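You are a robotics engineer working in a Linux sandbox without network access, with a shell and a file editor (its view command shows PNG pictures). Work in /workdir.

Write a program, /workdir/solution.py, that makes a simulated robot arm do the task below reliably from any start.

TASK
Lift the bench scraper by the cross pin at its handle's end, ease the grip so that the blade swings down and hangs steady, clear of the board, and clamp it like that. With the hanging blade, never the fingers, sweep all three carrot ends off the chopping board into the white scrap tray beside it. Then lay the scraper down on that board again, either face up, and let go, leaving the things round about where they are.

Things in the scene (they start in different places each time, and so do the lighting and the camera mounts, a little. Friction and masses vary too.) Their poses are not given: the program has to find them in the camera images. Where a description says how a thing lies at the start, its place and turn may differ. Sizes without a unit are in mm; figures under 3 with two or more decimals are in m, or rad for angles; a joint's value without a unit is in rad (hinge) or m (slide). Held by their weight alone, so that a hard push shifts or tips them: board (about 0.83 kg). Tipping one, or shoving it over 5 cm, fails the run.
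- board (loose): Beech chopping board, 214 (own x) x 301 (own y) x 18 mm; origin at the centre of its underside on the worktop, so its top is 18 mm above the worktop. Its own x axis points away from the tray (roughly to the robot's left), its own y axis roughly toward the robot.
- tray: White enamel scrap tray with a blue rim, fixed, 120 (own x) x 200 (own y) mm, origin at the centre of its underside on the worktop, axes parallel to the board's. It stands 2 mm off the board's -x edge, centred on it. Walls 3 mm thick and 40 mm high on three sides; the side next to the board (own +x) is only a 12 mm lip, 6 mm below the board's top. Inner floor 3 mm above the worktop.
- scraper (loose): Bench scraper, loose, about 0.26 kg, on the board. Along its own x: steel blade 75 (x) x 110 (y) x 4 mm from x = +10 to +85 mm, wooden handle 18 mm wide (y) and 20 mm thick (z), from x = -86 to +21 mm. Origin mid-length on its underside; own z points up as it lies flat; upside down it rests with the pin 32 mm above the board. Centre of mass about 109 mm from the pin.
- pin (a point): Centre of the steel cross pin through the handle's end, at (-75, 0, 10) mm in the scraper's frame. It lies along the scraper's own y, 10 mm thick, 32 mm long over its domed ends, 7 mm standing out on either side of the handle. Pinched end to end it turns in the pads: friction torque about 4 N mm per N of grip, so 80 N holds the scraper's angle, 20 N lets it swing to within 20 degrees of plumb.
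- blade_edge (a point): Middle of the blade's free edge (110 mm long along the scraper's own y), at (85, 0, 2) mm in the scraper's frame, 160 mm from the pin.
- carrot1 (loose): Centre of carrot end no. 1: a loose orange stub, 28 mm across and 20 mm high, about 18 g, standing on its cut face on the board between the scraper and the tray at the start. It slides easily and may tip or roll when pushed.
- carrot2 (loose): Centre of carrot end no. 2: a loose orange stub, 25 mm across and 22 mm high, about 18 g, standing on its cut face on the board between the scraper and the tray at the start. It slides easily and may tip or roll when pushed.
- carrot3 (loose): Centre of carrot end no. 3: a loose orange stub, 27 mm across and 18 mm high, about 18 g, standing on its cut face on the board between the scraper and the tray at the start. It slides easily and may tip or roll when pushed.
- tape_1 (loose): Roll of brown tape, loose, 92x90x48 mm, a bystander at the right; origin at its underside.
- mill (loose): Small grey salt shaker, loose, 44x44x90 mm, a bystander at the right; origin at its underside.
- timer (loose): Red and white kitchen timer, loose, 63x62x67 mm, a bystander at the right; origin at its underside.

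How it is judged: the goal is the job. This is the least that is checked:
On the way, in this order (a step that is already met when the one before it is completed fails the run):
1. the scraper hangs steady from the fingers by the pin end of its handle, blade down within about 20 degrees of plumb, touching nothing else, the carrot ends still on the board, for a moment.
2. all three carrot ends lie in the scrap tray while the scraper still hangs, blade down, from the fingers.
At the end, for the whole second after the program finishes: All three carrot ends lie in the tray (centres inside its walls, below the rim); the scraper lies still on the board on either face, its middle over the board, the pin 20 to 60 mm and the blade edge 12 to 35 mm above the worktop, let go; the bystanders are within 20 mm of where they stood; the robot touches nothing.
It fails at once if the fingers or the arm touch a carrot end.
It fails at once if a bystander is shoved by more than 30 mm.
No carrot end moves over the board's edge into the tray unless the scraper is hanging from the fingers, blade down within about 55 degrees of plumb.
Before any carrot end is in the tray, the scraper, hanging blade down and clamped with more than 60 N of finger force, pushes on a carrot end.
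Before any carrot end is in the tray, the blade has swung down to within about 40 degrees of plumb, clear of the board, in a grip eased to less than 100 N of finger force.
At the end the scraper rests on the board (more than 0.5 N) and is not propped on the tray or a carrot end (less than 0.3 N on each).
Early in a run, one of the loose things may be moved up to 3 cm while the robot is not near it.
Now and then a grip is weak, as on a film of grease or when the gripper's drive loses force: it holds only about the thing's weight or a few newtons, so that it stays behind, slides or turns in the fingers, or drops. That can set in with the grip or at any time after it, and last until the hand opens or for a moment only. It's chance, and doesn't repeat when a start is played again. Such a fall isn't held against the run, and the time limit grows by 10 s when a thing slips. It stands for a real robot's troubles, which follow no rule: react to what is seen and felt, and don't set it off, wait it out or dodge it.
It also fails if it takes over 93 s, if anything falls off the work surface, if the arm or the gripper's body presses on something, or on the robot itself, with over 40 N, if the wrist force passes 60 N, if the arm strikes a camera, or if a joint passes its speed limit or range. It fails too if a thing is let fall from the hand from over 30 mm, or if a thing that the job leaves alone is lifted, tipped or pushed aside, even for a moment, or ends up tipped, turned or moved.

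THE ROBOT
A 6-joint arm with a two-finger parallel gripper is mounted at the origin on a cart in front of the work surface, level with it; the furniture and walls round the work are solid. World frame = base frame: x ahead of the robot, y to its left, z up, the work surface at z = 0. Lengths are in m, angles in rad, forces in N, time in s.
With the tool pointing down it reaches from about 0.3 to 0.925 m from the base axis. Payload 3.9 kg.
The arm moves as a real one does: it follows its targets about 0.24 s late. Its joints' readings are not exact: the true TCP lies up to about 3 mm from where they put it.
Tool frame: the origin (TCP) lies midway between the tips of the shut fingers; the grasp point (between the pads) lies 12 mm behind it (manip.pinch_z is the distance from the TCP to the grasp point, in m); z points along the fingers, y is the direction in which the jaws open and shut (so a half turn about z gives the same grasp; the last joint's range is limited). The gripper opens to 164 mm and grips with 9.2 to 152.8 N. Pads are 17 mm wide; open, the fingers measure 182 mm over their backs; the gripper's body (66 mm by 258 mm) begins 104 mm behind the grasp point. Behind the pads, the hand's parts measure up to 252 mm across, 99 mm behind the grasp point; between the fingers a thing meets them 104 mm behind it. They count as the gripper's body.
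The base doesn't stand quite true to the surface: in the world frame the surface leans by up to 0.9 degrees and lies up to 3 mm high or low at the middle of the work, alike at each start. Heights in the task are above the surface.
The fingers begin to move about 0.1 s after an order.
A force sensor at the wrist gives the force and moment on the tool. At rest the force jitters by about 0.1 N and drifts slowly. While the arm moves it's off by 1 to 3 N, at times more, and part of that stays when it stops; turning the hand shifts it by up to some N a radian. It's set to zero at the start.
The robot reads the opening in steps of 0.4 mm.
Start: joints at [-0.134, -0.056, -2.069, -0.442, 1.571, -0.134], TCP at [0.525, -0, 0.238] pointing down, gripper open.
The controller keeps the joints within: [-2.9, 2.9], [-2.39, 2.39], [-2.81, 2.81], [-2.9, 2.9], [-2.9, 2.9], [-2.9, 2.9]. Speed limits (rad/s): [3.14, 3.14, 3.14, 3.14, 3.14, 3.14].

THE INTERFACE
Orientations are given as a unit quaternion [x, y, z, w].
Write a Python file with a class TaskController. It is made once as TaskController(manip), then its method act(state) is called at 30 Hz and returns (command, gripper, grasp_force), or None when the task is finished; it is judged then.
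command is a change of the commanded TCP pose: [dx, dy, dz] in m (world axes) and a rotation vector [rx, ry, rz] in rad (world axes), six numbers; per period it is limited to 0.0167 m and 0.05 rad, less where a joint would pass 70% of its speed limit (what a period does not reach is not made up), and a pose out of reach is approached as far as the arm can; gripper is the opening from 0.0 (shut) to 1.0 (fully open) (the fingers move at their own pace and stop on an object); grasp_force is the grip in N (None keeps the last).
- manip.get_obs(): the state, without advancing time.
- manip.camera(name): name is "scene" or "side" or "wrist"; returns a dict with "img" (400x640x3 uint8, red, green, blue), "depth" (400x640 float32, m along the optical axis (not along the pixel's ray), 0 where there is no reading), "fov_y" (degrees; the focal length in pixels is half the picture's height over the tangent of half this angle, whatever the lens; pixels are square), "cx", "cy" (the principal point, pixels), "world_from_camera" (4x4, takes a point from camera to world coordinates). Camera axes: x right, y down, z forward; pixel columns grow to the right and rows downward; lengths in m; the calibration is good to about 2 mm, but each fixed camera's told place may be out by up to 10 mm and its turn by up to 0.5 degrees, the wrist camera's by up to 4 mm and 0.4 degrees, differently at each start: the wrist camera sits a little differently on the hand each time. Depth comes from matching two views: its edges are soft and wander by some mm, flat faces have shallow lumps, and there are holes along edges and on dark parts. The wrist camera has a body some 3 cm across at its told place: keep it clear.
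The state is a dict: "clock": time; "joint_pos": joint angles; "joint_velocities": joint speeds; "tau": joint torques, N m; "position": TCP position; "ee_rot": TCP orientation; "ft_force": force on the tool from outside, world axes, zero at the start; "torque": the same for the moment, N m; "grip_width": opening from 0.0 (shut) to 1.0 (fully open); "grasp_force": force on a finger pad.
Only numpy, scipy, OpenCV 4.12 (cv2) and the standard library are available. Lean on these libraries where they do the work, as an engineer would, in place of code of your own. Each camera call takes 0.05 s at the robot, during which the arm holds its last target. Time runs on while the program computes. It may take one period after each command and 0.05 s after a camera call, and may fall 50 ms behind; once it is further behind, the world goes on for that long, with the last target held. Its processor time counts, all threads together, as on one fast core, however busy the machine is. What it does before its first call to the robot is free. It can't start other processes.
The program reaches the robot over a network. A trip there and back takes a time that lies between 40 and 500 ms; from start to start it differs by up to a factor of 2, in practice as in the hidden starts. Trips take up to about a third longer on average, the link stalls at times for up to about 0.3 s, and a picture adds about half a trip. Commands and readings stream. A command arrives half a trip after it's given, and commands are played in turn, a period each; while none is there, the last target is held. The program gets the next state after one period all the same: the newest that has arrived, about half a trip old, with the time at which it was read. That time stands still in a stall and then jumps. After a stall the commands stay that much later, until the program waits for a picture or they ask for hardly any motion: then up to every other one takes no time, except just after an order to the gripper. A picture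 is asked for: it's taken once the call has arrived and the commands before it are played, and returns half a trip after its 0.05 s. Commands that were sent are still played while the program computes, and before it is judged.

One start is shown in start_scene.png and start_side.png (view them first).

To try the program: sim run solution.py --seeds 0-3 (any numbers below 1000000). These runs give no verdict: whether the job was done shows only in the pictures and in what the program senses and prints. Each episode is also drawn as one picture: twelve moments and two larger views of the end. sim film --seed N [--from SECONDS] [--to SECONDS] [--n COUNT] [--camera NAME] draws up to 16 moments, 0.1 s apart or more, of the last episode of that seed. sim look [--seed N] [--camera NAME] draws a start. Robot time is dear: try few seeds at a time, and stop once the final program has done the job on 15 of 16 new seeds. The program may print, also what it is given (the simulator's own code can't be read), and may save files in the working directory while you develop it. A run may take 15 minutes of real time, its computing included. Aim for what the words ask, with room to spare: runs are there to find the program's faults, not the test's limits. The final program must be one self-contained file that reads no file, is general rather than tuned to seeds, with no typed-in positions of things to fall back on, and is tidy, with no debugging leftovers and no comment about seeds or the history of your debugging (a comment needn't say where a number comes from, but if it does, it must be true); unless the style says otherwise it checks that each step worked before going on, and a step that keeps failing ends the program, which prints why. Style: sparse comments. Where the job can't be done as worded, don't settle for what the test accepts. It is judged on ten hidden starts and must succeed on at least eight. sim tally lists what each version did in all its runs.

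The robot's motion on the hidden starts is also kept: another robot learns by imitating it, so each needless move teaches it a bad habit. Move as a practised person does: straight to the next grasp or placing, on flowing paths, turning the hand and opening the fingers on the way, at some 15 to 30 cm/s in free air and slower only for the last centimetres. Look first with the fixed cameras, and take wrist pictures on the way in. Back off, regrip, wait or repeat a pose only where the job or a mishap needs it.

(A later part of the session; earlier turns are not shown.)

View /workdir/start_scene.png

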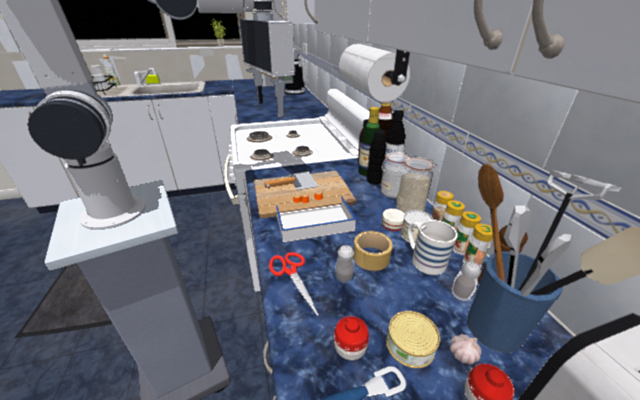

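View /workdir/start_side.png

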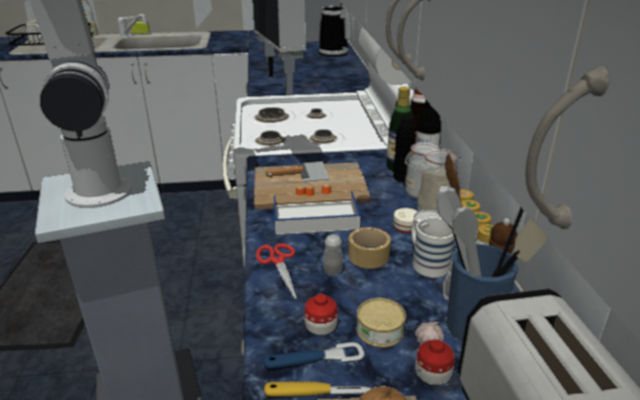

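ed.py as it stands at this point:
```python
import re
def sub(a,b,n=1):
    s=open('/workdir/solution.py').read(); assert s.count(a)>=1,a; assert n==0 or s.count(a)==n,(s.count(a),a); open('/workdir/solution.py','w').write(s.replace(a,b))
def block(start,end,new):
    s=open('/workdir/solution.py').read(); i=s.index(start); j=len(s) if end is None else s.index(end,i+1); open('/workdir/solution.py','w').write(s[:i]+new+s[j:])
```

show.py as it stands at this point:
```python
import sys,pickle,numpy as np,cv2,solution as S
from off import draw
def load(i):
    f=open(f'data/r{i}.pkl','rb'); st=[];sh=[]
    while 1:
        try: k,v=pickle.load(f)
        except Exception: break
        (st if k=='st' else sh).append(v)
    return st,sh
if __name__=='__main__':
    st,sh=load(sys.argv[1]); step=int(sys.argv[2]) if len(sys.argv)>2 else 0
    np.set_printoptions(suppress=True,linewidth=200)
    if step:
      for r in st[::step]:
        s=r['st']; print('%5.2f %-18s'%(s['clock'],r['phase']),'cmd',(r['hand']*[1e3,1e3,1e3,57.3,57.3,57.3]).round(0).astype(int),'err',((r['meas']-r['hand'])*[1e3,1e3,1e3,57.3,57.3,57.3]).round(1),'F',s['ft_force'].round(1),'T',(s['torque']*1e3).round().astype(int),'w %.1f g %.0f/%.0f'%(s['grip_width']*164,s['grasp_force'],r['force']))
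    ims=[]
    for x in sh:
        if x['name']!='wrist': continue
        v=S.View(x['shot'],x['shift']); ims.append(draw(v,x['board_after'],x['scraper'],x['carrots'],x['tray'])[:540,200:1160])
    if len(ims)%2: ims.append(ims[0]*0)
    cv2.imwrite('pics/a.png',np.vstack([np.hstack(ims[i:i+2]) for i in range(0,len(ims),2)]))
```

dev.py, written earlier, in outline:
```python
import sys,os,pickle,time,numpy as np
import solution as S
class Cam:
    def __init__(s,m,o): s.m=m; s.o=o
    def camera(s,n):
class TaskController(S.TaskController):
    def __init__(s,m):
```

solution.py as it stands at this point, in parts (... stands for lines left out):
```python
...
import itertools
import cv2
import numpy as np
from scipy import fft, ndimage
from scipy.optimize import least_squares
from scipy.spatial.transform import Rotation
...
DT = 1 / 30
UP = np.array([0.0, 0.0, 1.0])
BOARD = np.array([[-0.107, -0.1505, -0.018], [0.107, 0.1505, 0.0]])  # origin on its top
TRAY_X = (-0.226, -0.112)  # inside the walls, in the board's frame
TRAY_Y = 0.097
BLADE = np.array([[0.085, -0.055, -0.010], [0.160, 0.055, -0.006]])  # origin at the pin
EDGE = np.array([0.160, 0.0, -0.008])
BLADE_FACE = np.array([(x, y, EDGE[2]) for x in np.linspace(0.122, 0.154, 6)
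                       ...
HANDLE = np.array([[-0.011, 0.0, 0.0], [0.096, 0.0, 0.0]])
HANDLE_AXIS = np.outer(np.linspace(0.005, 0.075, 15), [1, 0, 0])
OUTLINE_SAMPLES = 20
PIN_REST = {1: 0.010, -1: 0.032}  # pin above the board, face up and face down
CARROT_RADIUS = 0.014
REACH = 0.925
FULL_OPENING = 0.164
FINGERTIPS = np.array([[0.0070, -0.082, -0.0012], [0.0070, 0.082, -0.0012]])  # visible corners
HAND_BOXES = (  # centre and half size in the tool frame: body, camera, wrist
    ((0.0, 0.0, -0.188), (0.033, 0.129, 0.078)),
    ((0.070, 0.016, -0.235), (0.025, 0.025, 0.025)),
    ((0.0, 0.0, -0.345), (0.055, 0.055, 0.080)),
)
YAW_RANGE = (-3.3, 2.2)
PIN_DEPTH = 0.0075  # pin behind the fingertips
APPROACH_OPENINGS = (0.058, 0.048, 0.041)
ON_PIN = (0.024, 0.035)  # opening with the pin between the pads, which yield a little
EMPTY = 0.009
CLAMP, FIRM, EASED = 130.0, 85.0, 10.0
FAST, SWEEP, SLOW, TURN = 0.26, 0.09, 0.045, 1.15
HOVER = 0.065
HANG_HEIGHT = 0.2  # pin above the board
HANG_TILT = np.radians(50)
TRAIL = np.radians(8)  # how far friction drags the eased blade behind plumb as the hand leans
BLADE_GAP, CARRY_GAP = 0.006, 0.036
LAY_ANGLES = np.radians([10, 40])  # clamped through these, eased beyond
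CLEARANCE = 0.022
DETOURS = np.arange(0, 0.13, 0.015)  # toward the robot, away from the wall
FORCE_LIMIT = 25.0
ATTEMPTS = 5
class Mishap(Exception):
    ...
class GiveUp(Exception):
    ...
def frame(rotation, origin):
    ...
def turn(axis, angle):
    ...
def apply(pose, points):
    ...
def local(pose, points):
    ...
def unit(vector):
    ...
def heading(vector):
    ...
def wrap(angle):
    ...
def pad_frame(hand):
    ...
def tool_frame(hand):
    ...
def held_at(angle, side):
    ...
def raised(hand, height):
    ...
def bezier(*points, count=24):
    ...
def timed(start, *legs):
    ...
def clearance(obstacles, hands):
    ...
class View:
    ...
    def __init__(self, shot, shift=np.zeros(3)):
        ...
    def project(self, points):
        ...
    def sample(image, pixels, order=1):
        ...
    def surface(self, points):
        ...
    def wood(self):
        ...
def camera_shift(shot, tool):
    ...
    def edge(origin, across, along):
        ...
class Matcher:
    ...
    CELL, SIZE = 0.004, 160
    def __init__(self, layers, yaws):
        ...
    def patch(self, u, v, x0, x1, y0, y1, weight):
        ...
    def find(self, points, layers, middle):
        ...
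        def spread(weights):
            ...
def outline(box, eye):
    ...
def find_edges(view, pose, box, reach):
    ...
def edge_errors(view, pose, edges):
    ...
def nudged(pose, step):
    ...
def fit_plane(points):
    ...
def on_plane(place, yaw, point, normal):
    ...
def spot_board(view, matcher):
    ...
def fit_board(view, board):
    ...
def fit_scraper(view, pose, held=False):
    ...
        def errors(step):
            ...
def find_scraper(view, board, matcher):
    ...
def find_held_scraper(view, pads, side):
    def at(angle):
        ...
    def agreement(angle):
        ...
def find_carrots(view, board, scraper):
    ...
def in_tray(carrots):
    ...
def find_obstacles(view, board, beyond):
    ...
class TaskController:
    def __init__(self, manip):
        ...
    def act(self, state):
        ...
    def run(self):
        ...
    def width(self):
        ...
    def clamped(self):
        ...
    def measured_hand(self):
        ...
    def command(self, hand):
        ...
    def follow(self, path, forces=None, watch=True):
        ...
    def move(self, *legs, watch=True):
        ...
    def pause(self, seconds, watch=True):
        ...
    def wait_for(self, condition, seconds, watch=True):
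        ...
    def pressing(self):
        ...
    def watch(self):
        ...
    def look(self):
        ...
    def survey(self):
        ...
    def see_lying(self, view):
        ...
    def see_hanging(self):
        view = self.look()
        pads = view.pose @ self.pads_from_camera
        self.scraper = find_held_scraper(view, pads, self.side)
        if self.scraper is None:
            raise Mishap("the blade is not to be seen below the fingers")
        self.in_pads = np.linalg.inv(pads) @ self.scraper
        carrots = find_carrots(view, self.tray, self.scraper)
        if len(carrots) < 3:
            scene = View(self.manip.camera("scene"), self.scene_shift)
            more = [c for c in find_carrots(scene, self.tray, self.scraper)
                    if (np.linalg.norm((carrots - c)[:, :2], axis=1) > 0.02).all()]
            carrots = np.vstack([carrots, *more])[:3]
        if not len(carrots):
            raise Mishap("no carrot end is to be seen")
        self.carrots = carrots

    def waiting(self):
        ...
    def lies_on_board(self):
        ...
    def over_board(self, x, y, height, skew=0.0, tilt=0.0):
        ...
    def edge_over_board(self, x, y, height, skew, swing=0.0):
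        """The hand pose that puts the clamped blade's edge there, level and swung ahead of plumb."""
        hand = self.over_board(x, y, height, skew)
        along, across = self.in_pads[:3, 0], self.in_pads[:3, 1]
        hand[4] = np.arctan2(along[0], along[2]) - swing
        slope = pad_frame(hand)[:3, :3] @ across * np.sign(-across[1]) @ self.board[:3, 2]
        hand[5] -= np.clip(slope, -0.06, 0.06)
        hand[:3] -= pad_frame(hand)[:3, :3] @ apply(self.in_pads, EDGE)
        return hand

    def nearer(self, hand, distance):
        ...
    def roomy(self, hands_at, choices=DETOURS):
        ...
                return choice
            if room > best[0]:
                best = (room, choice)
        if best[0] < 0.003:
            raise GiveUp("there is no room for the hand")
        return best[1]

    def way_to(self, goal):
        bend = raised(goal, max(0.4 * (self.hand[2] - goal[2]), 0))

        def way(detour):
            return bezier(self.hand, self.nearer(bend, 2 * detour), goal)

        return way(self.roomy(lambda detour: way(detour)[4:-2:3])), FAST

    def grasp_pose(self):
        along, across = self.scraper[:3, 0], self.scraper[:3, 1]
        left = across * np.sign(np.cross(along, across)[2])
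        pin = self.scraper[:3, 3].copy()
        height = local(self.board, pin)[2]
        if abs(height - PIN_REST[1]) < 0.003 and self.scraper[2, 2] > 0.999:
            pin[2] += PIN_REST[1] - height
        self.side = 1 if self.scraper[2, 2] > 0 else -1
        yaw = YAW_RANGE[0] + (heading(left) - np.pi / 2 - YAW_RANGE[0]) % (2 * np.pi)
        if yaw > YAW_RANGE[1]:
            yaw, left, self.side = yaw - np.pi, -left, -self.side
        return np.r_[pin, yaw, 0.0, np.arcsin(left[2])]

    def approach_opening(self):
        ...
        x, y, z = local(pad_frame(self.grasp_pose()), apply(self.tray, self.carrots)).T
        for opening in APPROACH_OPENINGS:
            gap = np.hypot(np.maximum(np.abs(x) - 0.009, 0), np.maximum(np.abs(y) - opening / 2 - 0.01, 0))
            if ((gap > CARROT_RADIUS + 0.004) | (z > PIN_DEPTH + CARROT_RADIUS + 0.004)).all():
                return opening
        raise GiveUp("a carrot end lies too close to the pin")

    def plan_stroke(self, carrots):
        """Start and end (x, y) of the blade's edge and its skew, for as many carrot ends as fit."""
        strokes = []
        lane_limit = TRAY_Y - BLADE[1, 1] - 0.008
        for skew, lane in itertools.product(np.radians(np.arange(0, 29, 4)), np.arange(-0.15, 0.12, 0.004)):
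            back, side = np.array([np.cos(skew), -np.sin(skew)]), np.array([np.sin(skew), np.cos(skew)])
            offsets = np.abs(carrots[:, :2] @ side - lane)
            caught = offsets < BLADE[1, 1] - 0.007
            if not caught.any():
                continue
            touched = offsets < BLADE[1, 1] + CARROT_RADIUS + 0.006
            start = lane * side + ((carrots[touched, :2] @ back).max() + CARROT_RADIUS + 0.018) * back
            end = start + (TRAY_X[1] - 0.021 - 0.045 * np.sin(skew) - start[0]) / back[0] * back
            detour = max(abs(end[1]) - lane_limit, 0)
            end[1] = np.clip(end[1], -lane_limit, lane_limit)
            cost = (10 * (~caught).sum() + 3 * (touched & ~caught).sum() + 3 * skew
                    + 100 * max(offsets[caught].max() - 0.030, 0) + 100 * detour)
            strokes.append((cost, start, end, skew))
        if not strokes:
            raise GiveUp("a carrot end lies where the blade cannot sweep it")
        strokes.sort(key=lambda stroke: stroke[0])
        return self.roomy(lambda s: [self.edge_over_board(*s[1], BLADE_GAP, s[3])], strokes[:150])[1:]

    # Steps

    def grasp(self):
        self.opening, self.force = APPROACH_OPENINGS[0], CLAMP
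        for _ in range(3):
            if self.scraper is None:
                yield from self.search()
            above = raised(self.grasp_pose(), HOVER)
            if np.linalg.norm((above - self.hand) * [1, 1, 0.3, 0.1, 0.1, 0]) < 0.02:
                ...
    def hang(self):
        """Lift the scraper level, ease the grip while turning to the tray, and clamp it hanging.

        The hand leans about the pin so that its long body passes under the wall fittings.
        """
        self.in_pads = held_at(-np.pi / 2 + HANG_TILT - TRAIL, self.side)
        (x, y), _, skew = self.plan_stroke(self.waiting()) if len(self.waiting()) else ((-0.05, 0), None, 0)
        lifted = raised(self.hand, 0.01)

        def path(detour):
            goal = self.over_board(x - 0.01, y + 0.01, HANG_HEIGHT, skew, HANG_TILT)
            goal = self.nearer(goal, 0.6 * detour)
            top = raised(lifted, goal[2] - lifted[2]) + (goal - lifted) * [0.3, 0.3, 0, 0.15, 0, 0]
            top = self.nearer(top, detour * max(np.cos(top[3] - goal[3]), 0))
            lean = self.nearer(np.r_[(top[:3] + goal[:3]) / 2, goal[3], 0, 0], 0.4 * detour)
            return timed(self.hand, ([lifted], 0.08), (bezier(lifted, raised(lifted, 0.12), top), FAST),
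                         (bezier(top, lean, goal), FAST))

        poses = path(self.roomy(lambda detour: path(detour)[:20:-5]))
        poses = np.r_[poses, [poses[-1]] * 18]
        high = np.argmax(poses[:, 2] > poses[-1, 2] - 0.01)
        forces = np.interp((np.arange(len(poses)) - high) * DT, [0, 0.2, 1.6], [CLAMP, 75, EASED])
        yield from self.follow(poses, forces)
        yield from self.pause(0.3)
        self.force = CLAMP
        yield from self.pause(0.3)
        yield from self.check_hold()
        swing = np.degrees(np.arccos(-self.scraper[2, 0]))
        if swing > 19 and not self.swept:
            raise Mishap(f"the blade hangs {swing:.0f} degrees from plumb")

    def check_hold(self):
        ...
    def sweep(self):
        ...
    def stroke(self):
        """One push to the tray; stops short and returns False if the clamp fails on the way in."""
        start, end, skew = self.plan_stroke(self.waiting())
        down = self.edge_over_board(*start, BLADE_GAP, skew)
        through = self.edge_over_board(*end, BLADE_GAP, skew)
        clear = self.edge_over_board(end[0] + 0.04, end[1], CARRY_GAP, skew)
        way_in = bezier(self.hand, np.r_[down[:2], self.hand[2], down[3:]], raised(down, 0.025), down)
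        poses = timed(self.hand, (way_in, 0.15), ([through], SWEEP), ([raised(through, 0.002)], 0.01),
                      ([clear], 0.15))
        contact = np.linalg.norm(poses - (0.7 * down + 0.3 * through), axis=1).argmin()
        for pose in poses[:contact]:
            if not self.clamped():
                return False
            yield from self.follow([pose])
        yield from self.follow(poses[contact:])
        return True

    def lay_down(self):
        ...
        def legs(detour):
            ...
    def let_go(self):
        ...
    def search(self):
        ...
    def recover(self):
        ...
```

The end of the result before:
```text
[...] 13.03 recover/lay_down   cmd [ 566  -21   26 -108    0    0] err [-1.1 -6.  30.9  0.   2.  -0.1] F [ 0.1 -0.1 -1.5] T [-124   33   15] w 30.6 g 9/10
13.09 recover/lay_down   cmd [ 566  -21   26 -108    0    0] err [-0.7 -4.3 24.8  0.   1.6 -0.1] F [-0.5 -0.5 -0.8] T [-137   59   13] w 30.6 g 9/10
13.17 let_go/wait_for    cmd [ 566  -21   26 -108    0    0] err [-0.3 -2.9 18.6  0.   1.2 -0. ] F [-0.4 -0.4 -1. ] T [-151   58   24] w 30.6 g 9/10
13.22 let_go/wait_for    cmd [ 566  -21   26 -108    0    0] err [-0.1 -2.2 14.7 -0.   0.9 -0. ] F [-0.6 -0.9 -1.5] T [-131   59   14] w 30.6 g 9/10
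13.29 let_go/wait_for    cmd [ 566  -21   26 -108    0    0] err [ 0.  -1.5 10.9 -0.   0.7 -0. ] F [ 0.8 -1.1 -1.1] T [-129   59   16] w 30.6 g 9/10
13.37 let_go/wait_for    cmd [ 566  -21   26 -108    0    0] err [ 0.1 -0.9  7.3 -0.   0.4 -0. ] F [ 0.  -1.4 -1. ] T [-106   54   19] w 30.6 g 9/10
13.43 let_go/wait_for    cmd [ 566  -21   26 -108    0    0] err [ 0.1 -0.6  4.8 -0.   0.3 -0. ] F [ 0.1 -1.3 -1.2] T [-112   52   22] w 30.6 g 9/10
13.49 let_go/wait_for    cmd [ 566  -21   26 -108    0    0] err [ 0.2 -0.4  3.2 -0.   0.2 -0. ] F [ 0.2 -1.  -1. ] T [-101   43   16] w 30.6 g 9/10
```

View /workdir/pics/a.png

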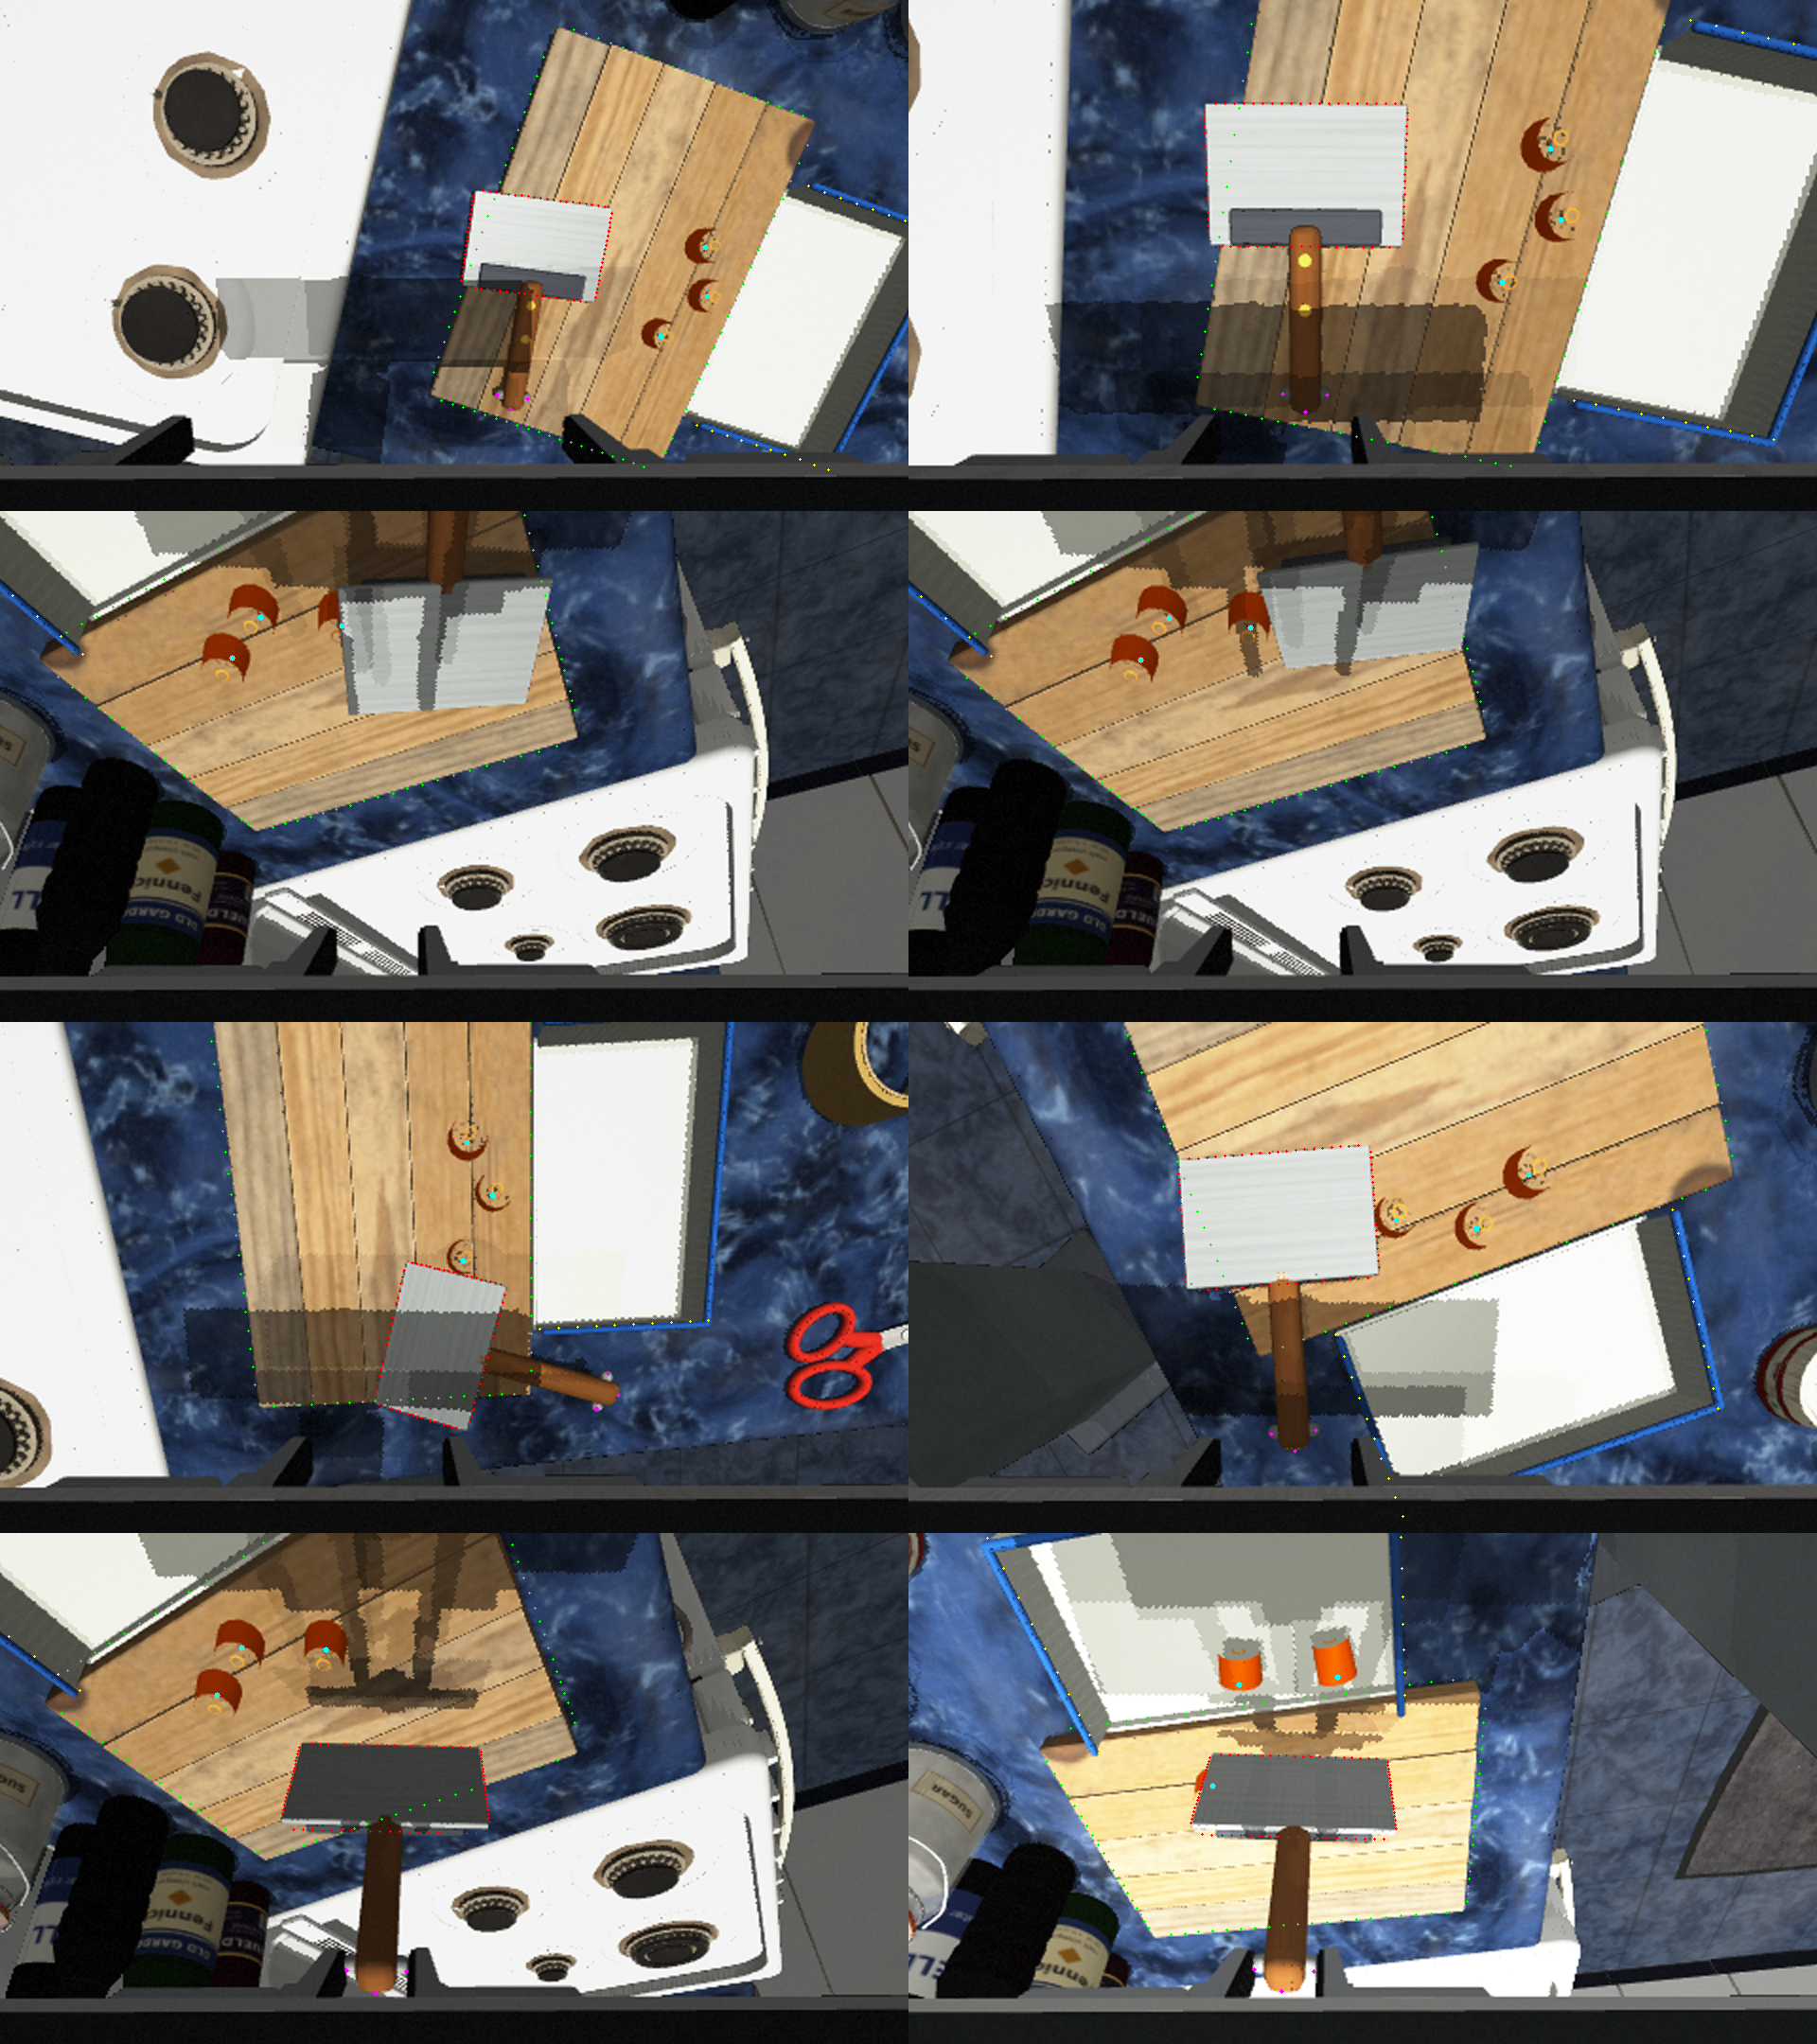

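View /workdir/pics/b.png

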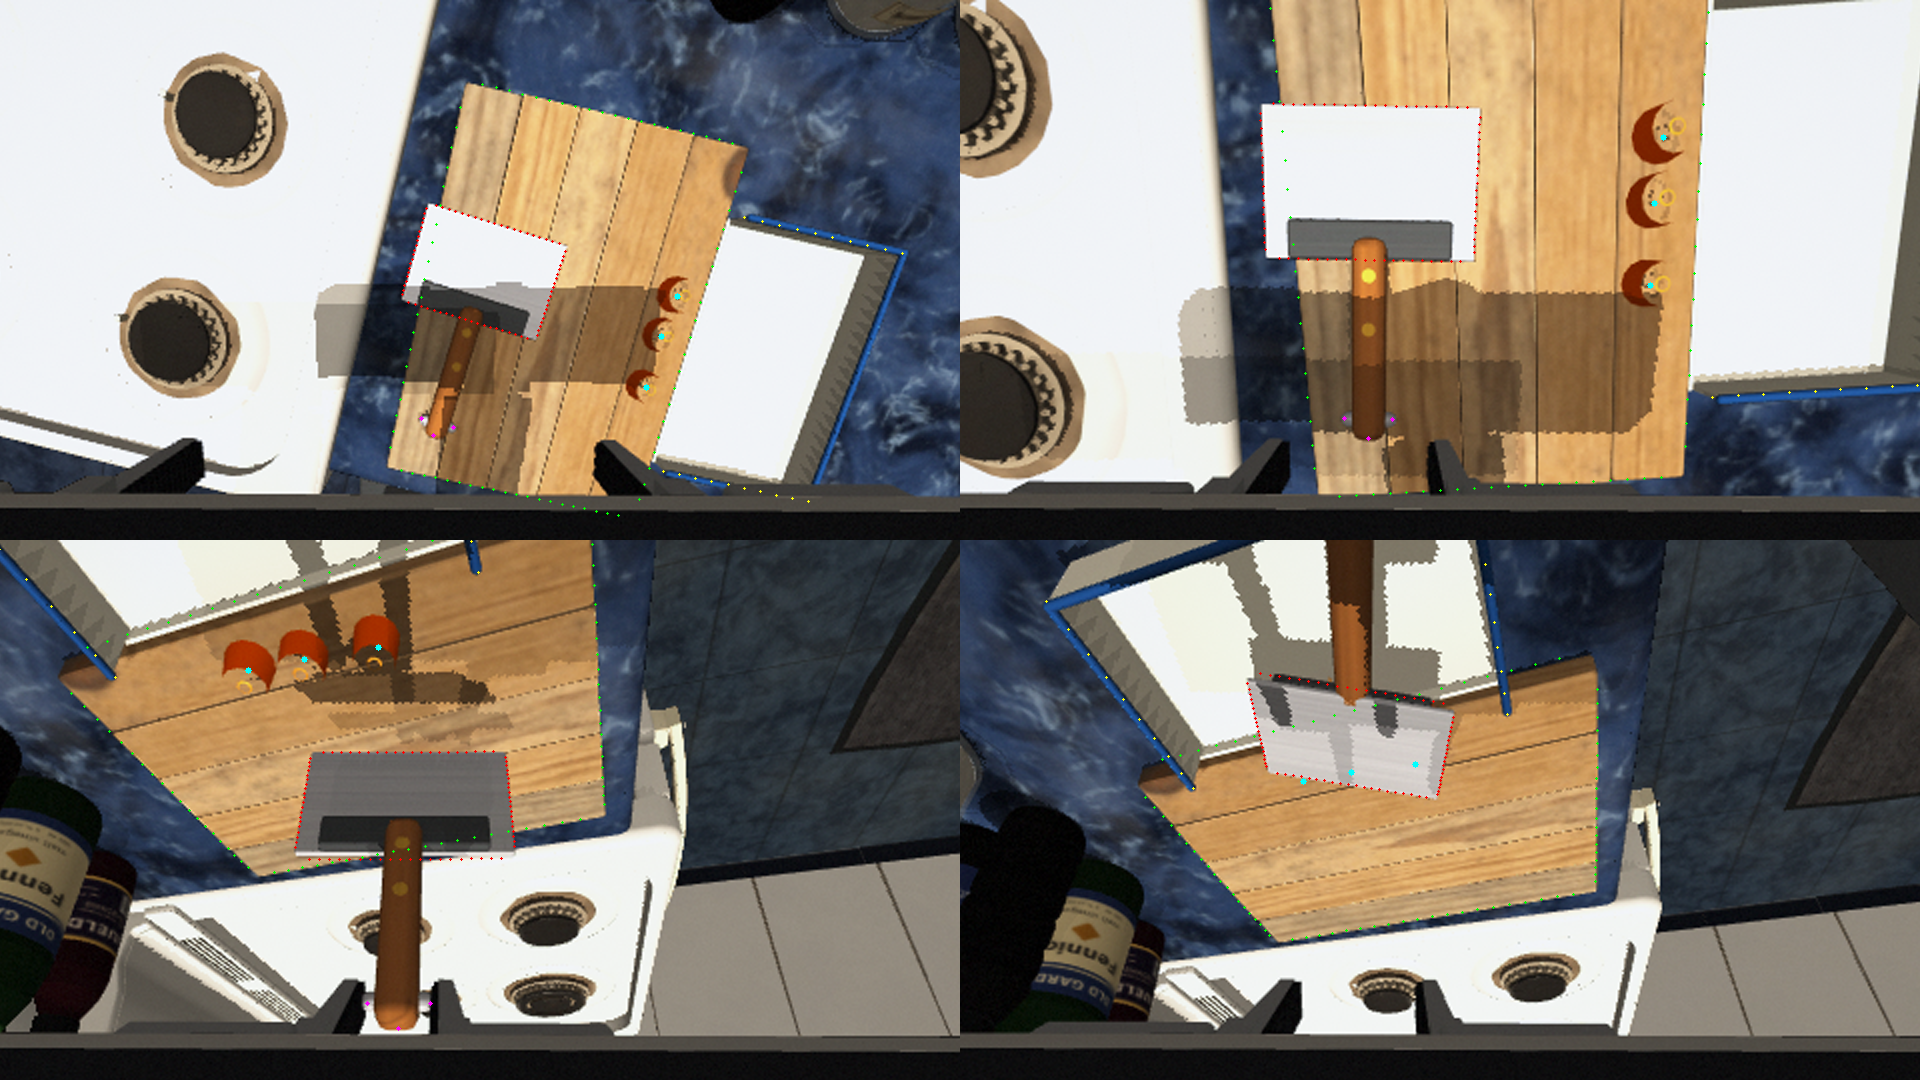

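```bash
cd /workdir; cat > e4.py <<'E'
from ed import *
block("    def way_to(","    def grasp_pose(",'''    def way_to(self, goal):
        bend = raised(goal, max(0.4 * (self.hand[2] - goal[2]), 0))

        def way(detour):
            return bezier(self.hand, self.nearer(self.hand, 1.5 * detour), self.nearer(bend, 1.5 * detour), goal)

        return way(self.roomy(lambda detour: way(detour)[5:-2:2])), FAST

''')
block("    def plan_stroke(","    # Steps",'''    def plan_stroke(self, carrots):
        """Start and end (x, y) of the blade's edge, its skew and its swing, for the most carrot ends."""
        lanes = []
        lane_limit = TRAY_Y - BLADE[1, 1] - 0.008
        for skew, lane in itertools.product(np.radians(np.arange(0, 29, 4)), np.arange(-0.15, 0.12, 0.004)):
            back, side = np.array([np.cos(skew), -np.sin(skew)]), np.array([np.sin(skew), np.cos(skew)])
            offsets = np.abs(carrots[:, :2] @ side - lane)
            caught = offsets < BLADE[1, 1] - 0.007
            if not caught.any():
                continue
            touched = offsets < BLADE[1, 1] + CARROT_RADIUS + 0.006
            start = lane * side + ((carrots[touched, :2] @ back).max() + CARROT_RADIUS + 0.018) * back
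            end = start + (TRAY_X[1] - 0.023 - 0.045 * np.sin(skew) - start[0]) / back[0] * back
            swerve = max(abs(end[1]) - lane_limit, 0)
            end[1] = np.clip(end[1], -lane_limit, lane_limit)
            cost = (3 * (touched & ~caught).sum() + 3 * skew + 100 * swerve
                    + 100 * max(offsets[caught].max() - 0.030, 0))
            lanes.append((caught.sum(), cost, start, end, skew))
        if not lanes:
            raise GiveUp("a carrot end lies where the blade cannot sweep it")
        most = max(lane[0] for lane in lanes)
        strokes = sorted(((cost - 8 * swing, *lane, swing) for count, cost, *lane in lanes if count == most
                          for swing in np.radians([0, -6, -12])), key=lambda stroke: stroke[0])
        return self.roomy(lambda stroke: [self.edge_over_board(*stroke[0], BLADE_GAP, *stroke[2:])],
                          [stroke[1:] for stroke in strokes])

''')
sub("(x, y), _, skew = self.plan_stroke(self.waiting()) if len(self.waiting()) else ((-0.05, 0), None, 0)","""x, y, skew = -0.03, 0.0, 0.0
        if len(self.waiting()):
            (x, y), _, skew, _ = self.plan_stroke(self.waiting())""")
sub("""        start, end, skew = self.plan_stroke(self.waiting())
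        down = self.edge_over_board(*start, BLADE_GAP, skew)
        through = self.edge_over_board(*end, BLADE_GAP, skew)
        clear = self.edge_over_board(end[0] + 0.04, end[1], CARRY_GAP, skew)
""","""        start, end, *stance = self.plan_stroke(self.waiting())
        down = self.edge_over_board(*start, BLADE_GAP, *stance)
        through = self.edge_over_board(*end, BLADE_GAP, *stance)
        clear = self.edge_over_board(end[0] + 0.04, end[1], CARRY_GAP, *stance)
""")
sub("""        if not len(carrots):
            raise Mishap("no carrot end is to be seen")
        self.carrots = carrots
""","""        if len(carrots):
            self.carrots = carrots
""")
sub("np.clip(slope, -0.06, 0.06)","np.clip(slope, -0.12, 0.12)")
E
python3 e4.py
cat > off3.py <<'E'
import pickle,time,numpy as np,solution as S
from show import load
np.set_printoptions(suppress=True,linewidth=200)
def ctl(i):
    st,sh=load(i); it=iter(sh)
    class M:
        def camera(s,n): return next(it)['shot']
    c=S.TaskController(M()); c.state=dict(st[0]['st']); c.survey(); c.state['grasp_force']=130; c.state['grip_width']=0.028/0.164
    return c,sh
def run(c,g):
    t=time.process_time(); t1=None; H=[]
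    try:
        for cmd in g: t1=t1 or time.process_time()-t; H.append(c.hand)
    except S.GiveUp as e: return 'GIVEUP '+str(e)
    cl=[S.clearance(c.obstacles,[h]) for h in H]; return '%.1fs cpu %.2f clr %.0f at %d/%d'%(len(H)/30,t1,min(cl)*1e3,np.argmin(cl),len(cl))
c,sh=ctl(6); c.hand=sh[-1]['hand']; c.scraper=sh[-1]['scraper']; g=S.raised(c.grasp_pose(),S.HOVER); print('goal',S.clearance(c.obstacles,[g]),'start',S.clearance(c.obstacles,[c.hand]))
try: print(run(c,c.move(c.way_to(g))))
except S.GiveUp as e: print(e)
c.hand=c.grasp_pose(); c.check_hold=lambda:iter(()); c.swept=True; print(run(c,c.hang()))
c,sh=ctl(5)
for rel in (43,36,32):
  for dy in (0,-.015,-.03):
    c.in_pads=S.held_at(np.radians(rel-90),1); car=np.array([[-.065,-.037+dy,0],[-.059,.042,0],[-.082,0,0]])
    for cc in (car,car[:1]):
      t=time.process_time()
      try: s=c.plan_stroke(cc); print(rel,dy,len(cc),s[0].round(3),s[1].round(3),np.degrees(s[2:]),round(S.clearance(c.obstacles,[c.edge_over_board(*s[0],.006,*s[2:])]),3),'%.2f'%(time.process_time()-t))
      except S.GiveUp as e: print(rel,dy,e)
E
python3 off3.py
cat > touch.py <<'E'
import sys; sys.path.insert(0,'/workdir')
import dev,numpy as np,solution as S
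class TaskController(dev.TaskController):
    def press(s,base,label,gap,n):
        yield from s.pause(0.8,False); f0=s.state['ft_force'][2]; out=[]
        for k in range(n):
            yield from s.follow([S.raised(base,-0.00075*(k+1))]*12,watch=False)
            f=s.state['ft_force'][2]-f0; out.append((round((gap+s.measured_hand()[2]-base[2])*1e3,1),round(gap*1e3-.75*(k+1),1),round(f,1)))
            if f>8: break
        print(label,[tuple(map(float,o)) for o in out]); yield from s.move(([base],0.05),watch=False)
    def run(s):
        s.survey(); yield from s.grasp()
        yield from s.hang()
        d=s.edge_over_board(0.0,0.04,0.003,0.3); yield from s.move(([d],0.1))
        yield from s.press(d,'blade',0.003,10)
        yield from s.move(([S.raised(d,0.03)],0.1)); s.see_hanging(); yield from s.lay_down(); yield from s.let_go()
        d=s.over_board(0.08,-0.03,S.PIN_DEPTH+0.0025); yield from s.move(([S.raised(d,0.04),d],0.12))
        yield from s.press(d,'tips',0.0025,10)
E
sim run touch.py --seeds 4-5
```

```text
goal 0.0 start 0.05028077641270556
3.3s cpu 0.00 clr 0 at 97/100
5.0s cpu 0.21 clr 0 at 9/150
43 0 3 [-0.03  0.  ] [-0.138  0.008] [ 4. -6.] 0.027 0.07
43 0 1 [-0.031 -0.022] [-0.141 -0.006] [ 8. -6.] 0.026 0.14
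43 -0.015 3 [-0.027 -0.01 ] [-0.141  0.006] [ 8. -6.] 0.029 0.06
43 -0.015 1 [-0.03  -0.041] [-0.144 -0.016] [12. -6.] 0.025 0.16
43 -0.03 3 [-0.027  0.014] [-0.135  0.014] [ 0. -6.] 0.023 0.09
43 -0.03 1 [-0.03 -0.06] [-0.147 -0.026] [16. -6.] 0.024 0.17
36 0 3 [-0.023 -0.008] [-0.147  0.028] [16. -6.] 0.026 0.11
36 0 1 [-0.028 -0.023] [-0.147  0.011] [16. -6.] 0.023 0.30
36 -0.015 3 [-0.02  -0.021] [-0.15   0.027] [20. -6.] 0.027 0.08
36 -0.015 1 [-0.033 -0.058] [-0.15  -0.015] [20. -6.] 0.023 0.26
36 -0.03 3 [-0.031  0.014] [-0.141  0.03 ] [ 8. -6.] 0.023 0.07
36 -0.03 1 [-0.032 -0.071] [-0.153 -0.017] [24. -6.] 0.024 0.15
32 0 3 [-0.03  0.  ] [-0.138  0.008] [  4. -12.] 0.026 0.07
32 0 1 [-0.03  -0.018] [-0.141 -0.002] [  8. -12.] 0.025 0.27
32 -0.015 3 [-0.027 -0.01 ] [-0.141  0.006] [  8. -12.] 0.029 0.04
32 -0.015 1 [-0.029 -0.037] [-0.144 -0.012] [ 12. -12.] 0.023 0.32
32 -0.03 3 [-0.027  0.018] [-0.135  0.018] [  0. -12.] 0.023 0.16
32 -0.03 1 [-0.028 -0.052] [-0.147 -0.018] [ 16. -12.] 0.024 0.31
seed 4: ran (25.13 s, 0.12 s of it while the program computed)
  peaks (forces smoothed over 0.04 s; joint_speed as a share of its limit): {'wrist_N': 23.05, 'joint_speed': 0.42}
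  printed:
    /workdir/data/r9.pkl
    0.0 look cpu 0.60 pin [77.  98.8  9.6] [ 0.01 -0.01  1.  ] pads None car [[-74, 4], [-60, -35], [-56, 42]] boardz 17.9
    1.9 look cpu 0.27 pin [ 75.8 101.1  10.4] [ 0. -0.  1.] pads None car [[-71, 7], [-58, -33], [-54, 43]] boardz 17.2
    8.0 look cpu 0.13 pin [-33.6  42.5 199.6] [-0.99 -0.01 -0.11] pads [ 0.8 -0.3 -0. ] car [[-76, 5], [-62, -35], [-58, 42]] boardz 17.2
    blade [(3.2, 2.2, 0.2), (2.6, 1.5, 0.2), (1.6, 0.8, 0.2), (0.9, 0.0, 0.3), (0.3, -0.8, 2.8), (0.1, -1.5, 9.3)]
    13.5 look cpu 0.14 pin [ -8.3  43.3 185.3] [-1.    0.01 -0.01] pads [ 0.3 -0.1  0.3] car [[-60, -35], [-77, 5], [-58, 43]] boardz 17.2
    17.6 look cpu 0.18 pin [137.1  30.6  10. ] [-0.  0.  1.] pads None car [[-60, -35], [-77, 5], [-58, 43]] boardz 17.2
    tips [(2.6, 1.8, 0.1), (1.9, 1.0, 0.4), (1.1, 0.2, 0.4), (0.3, -0.5, 0.4), (-0.4, -1.2, 0.2), (-1.0, -2.0, 7.0), (-1.0, -2.8, 15.3)]
seed 5: ran (24.93 s, 0.1 s of it while the program computed)
  peaks (forces smoothed over 0.04 s; joint_speed as a share of its limit): {'wrist_N': 19.75, 'joint_speed': 0.36}
  printed:
    /workdir/data/r8.pkl
    0.0 look cpu 0.75 pin [70.9 98.1  9. ] [0.02 0.01 1.  ] pads None car [[-86, -28], [-75, 7], [-76, 36]] boardz 17.0
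    2.0 look cpu 0.27 pin [70.8 99.6 10.5] [ 0.01 -0.    1.  ] pads None car [[-83, -28], [-72, 8], [-72, 38]] boardz 16.6
    8.1 look cpu 0.12 pin [-52.7  41.7 199.7] [-0.99  0.   -0.11] pads [ 0.6 -0.6 -0.1] car [[-87, -28], [-73, 8], [-76, 38]] boardz 16.6
    blade [(3.2, 2.2, -0.0), (2.6, 1.5, 0.2), (1.6, 0.8, 0.2), (0.9, 0.0, 0.3), (0.3, -0.8, 2.8), (0.1, -1.5, 9.9)]
    13.8 look cpu 0.16 pin [ -9.   43.4 185. ] [-1.    0.01 -0.01] pads [ 0.3 -0.1  0.3] car [[-87, -28], [-73, 7], [-76, 37]] boardz 16.6
    17.9 look cpu 0.23 pin [122.3  30.7   9.9] [0. 0. 1.] pads None car [[-87, -28], [-73, 7], [-76, 37]] boardz 16.6
    tips [(2.7, 1.8, 0.3), (1.9, 1.0, 0.4), (1.2, 0.2, 0.3), (0.3, -0.5, 0.1), (-0.3, -1.2, 6.0), (-0.3, -2.0, 13.2)]
seed 4 drawn, picture: /workdir/pics/film_22_4.png
seed 5 drawn, picture: /workdir/pics/film_22_5.png
2 run
```

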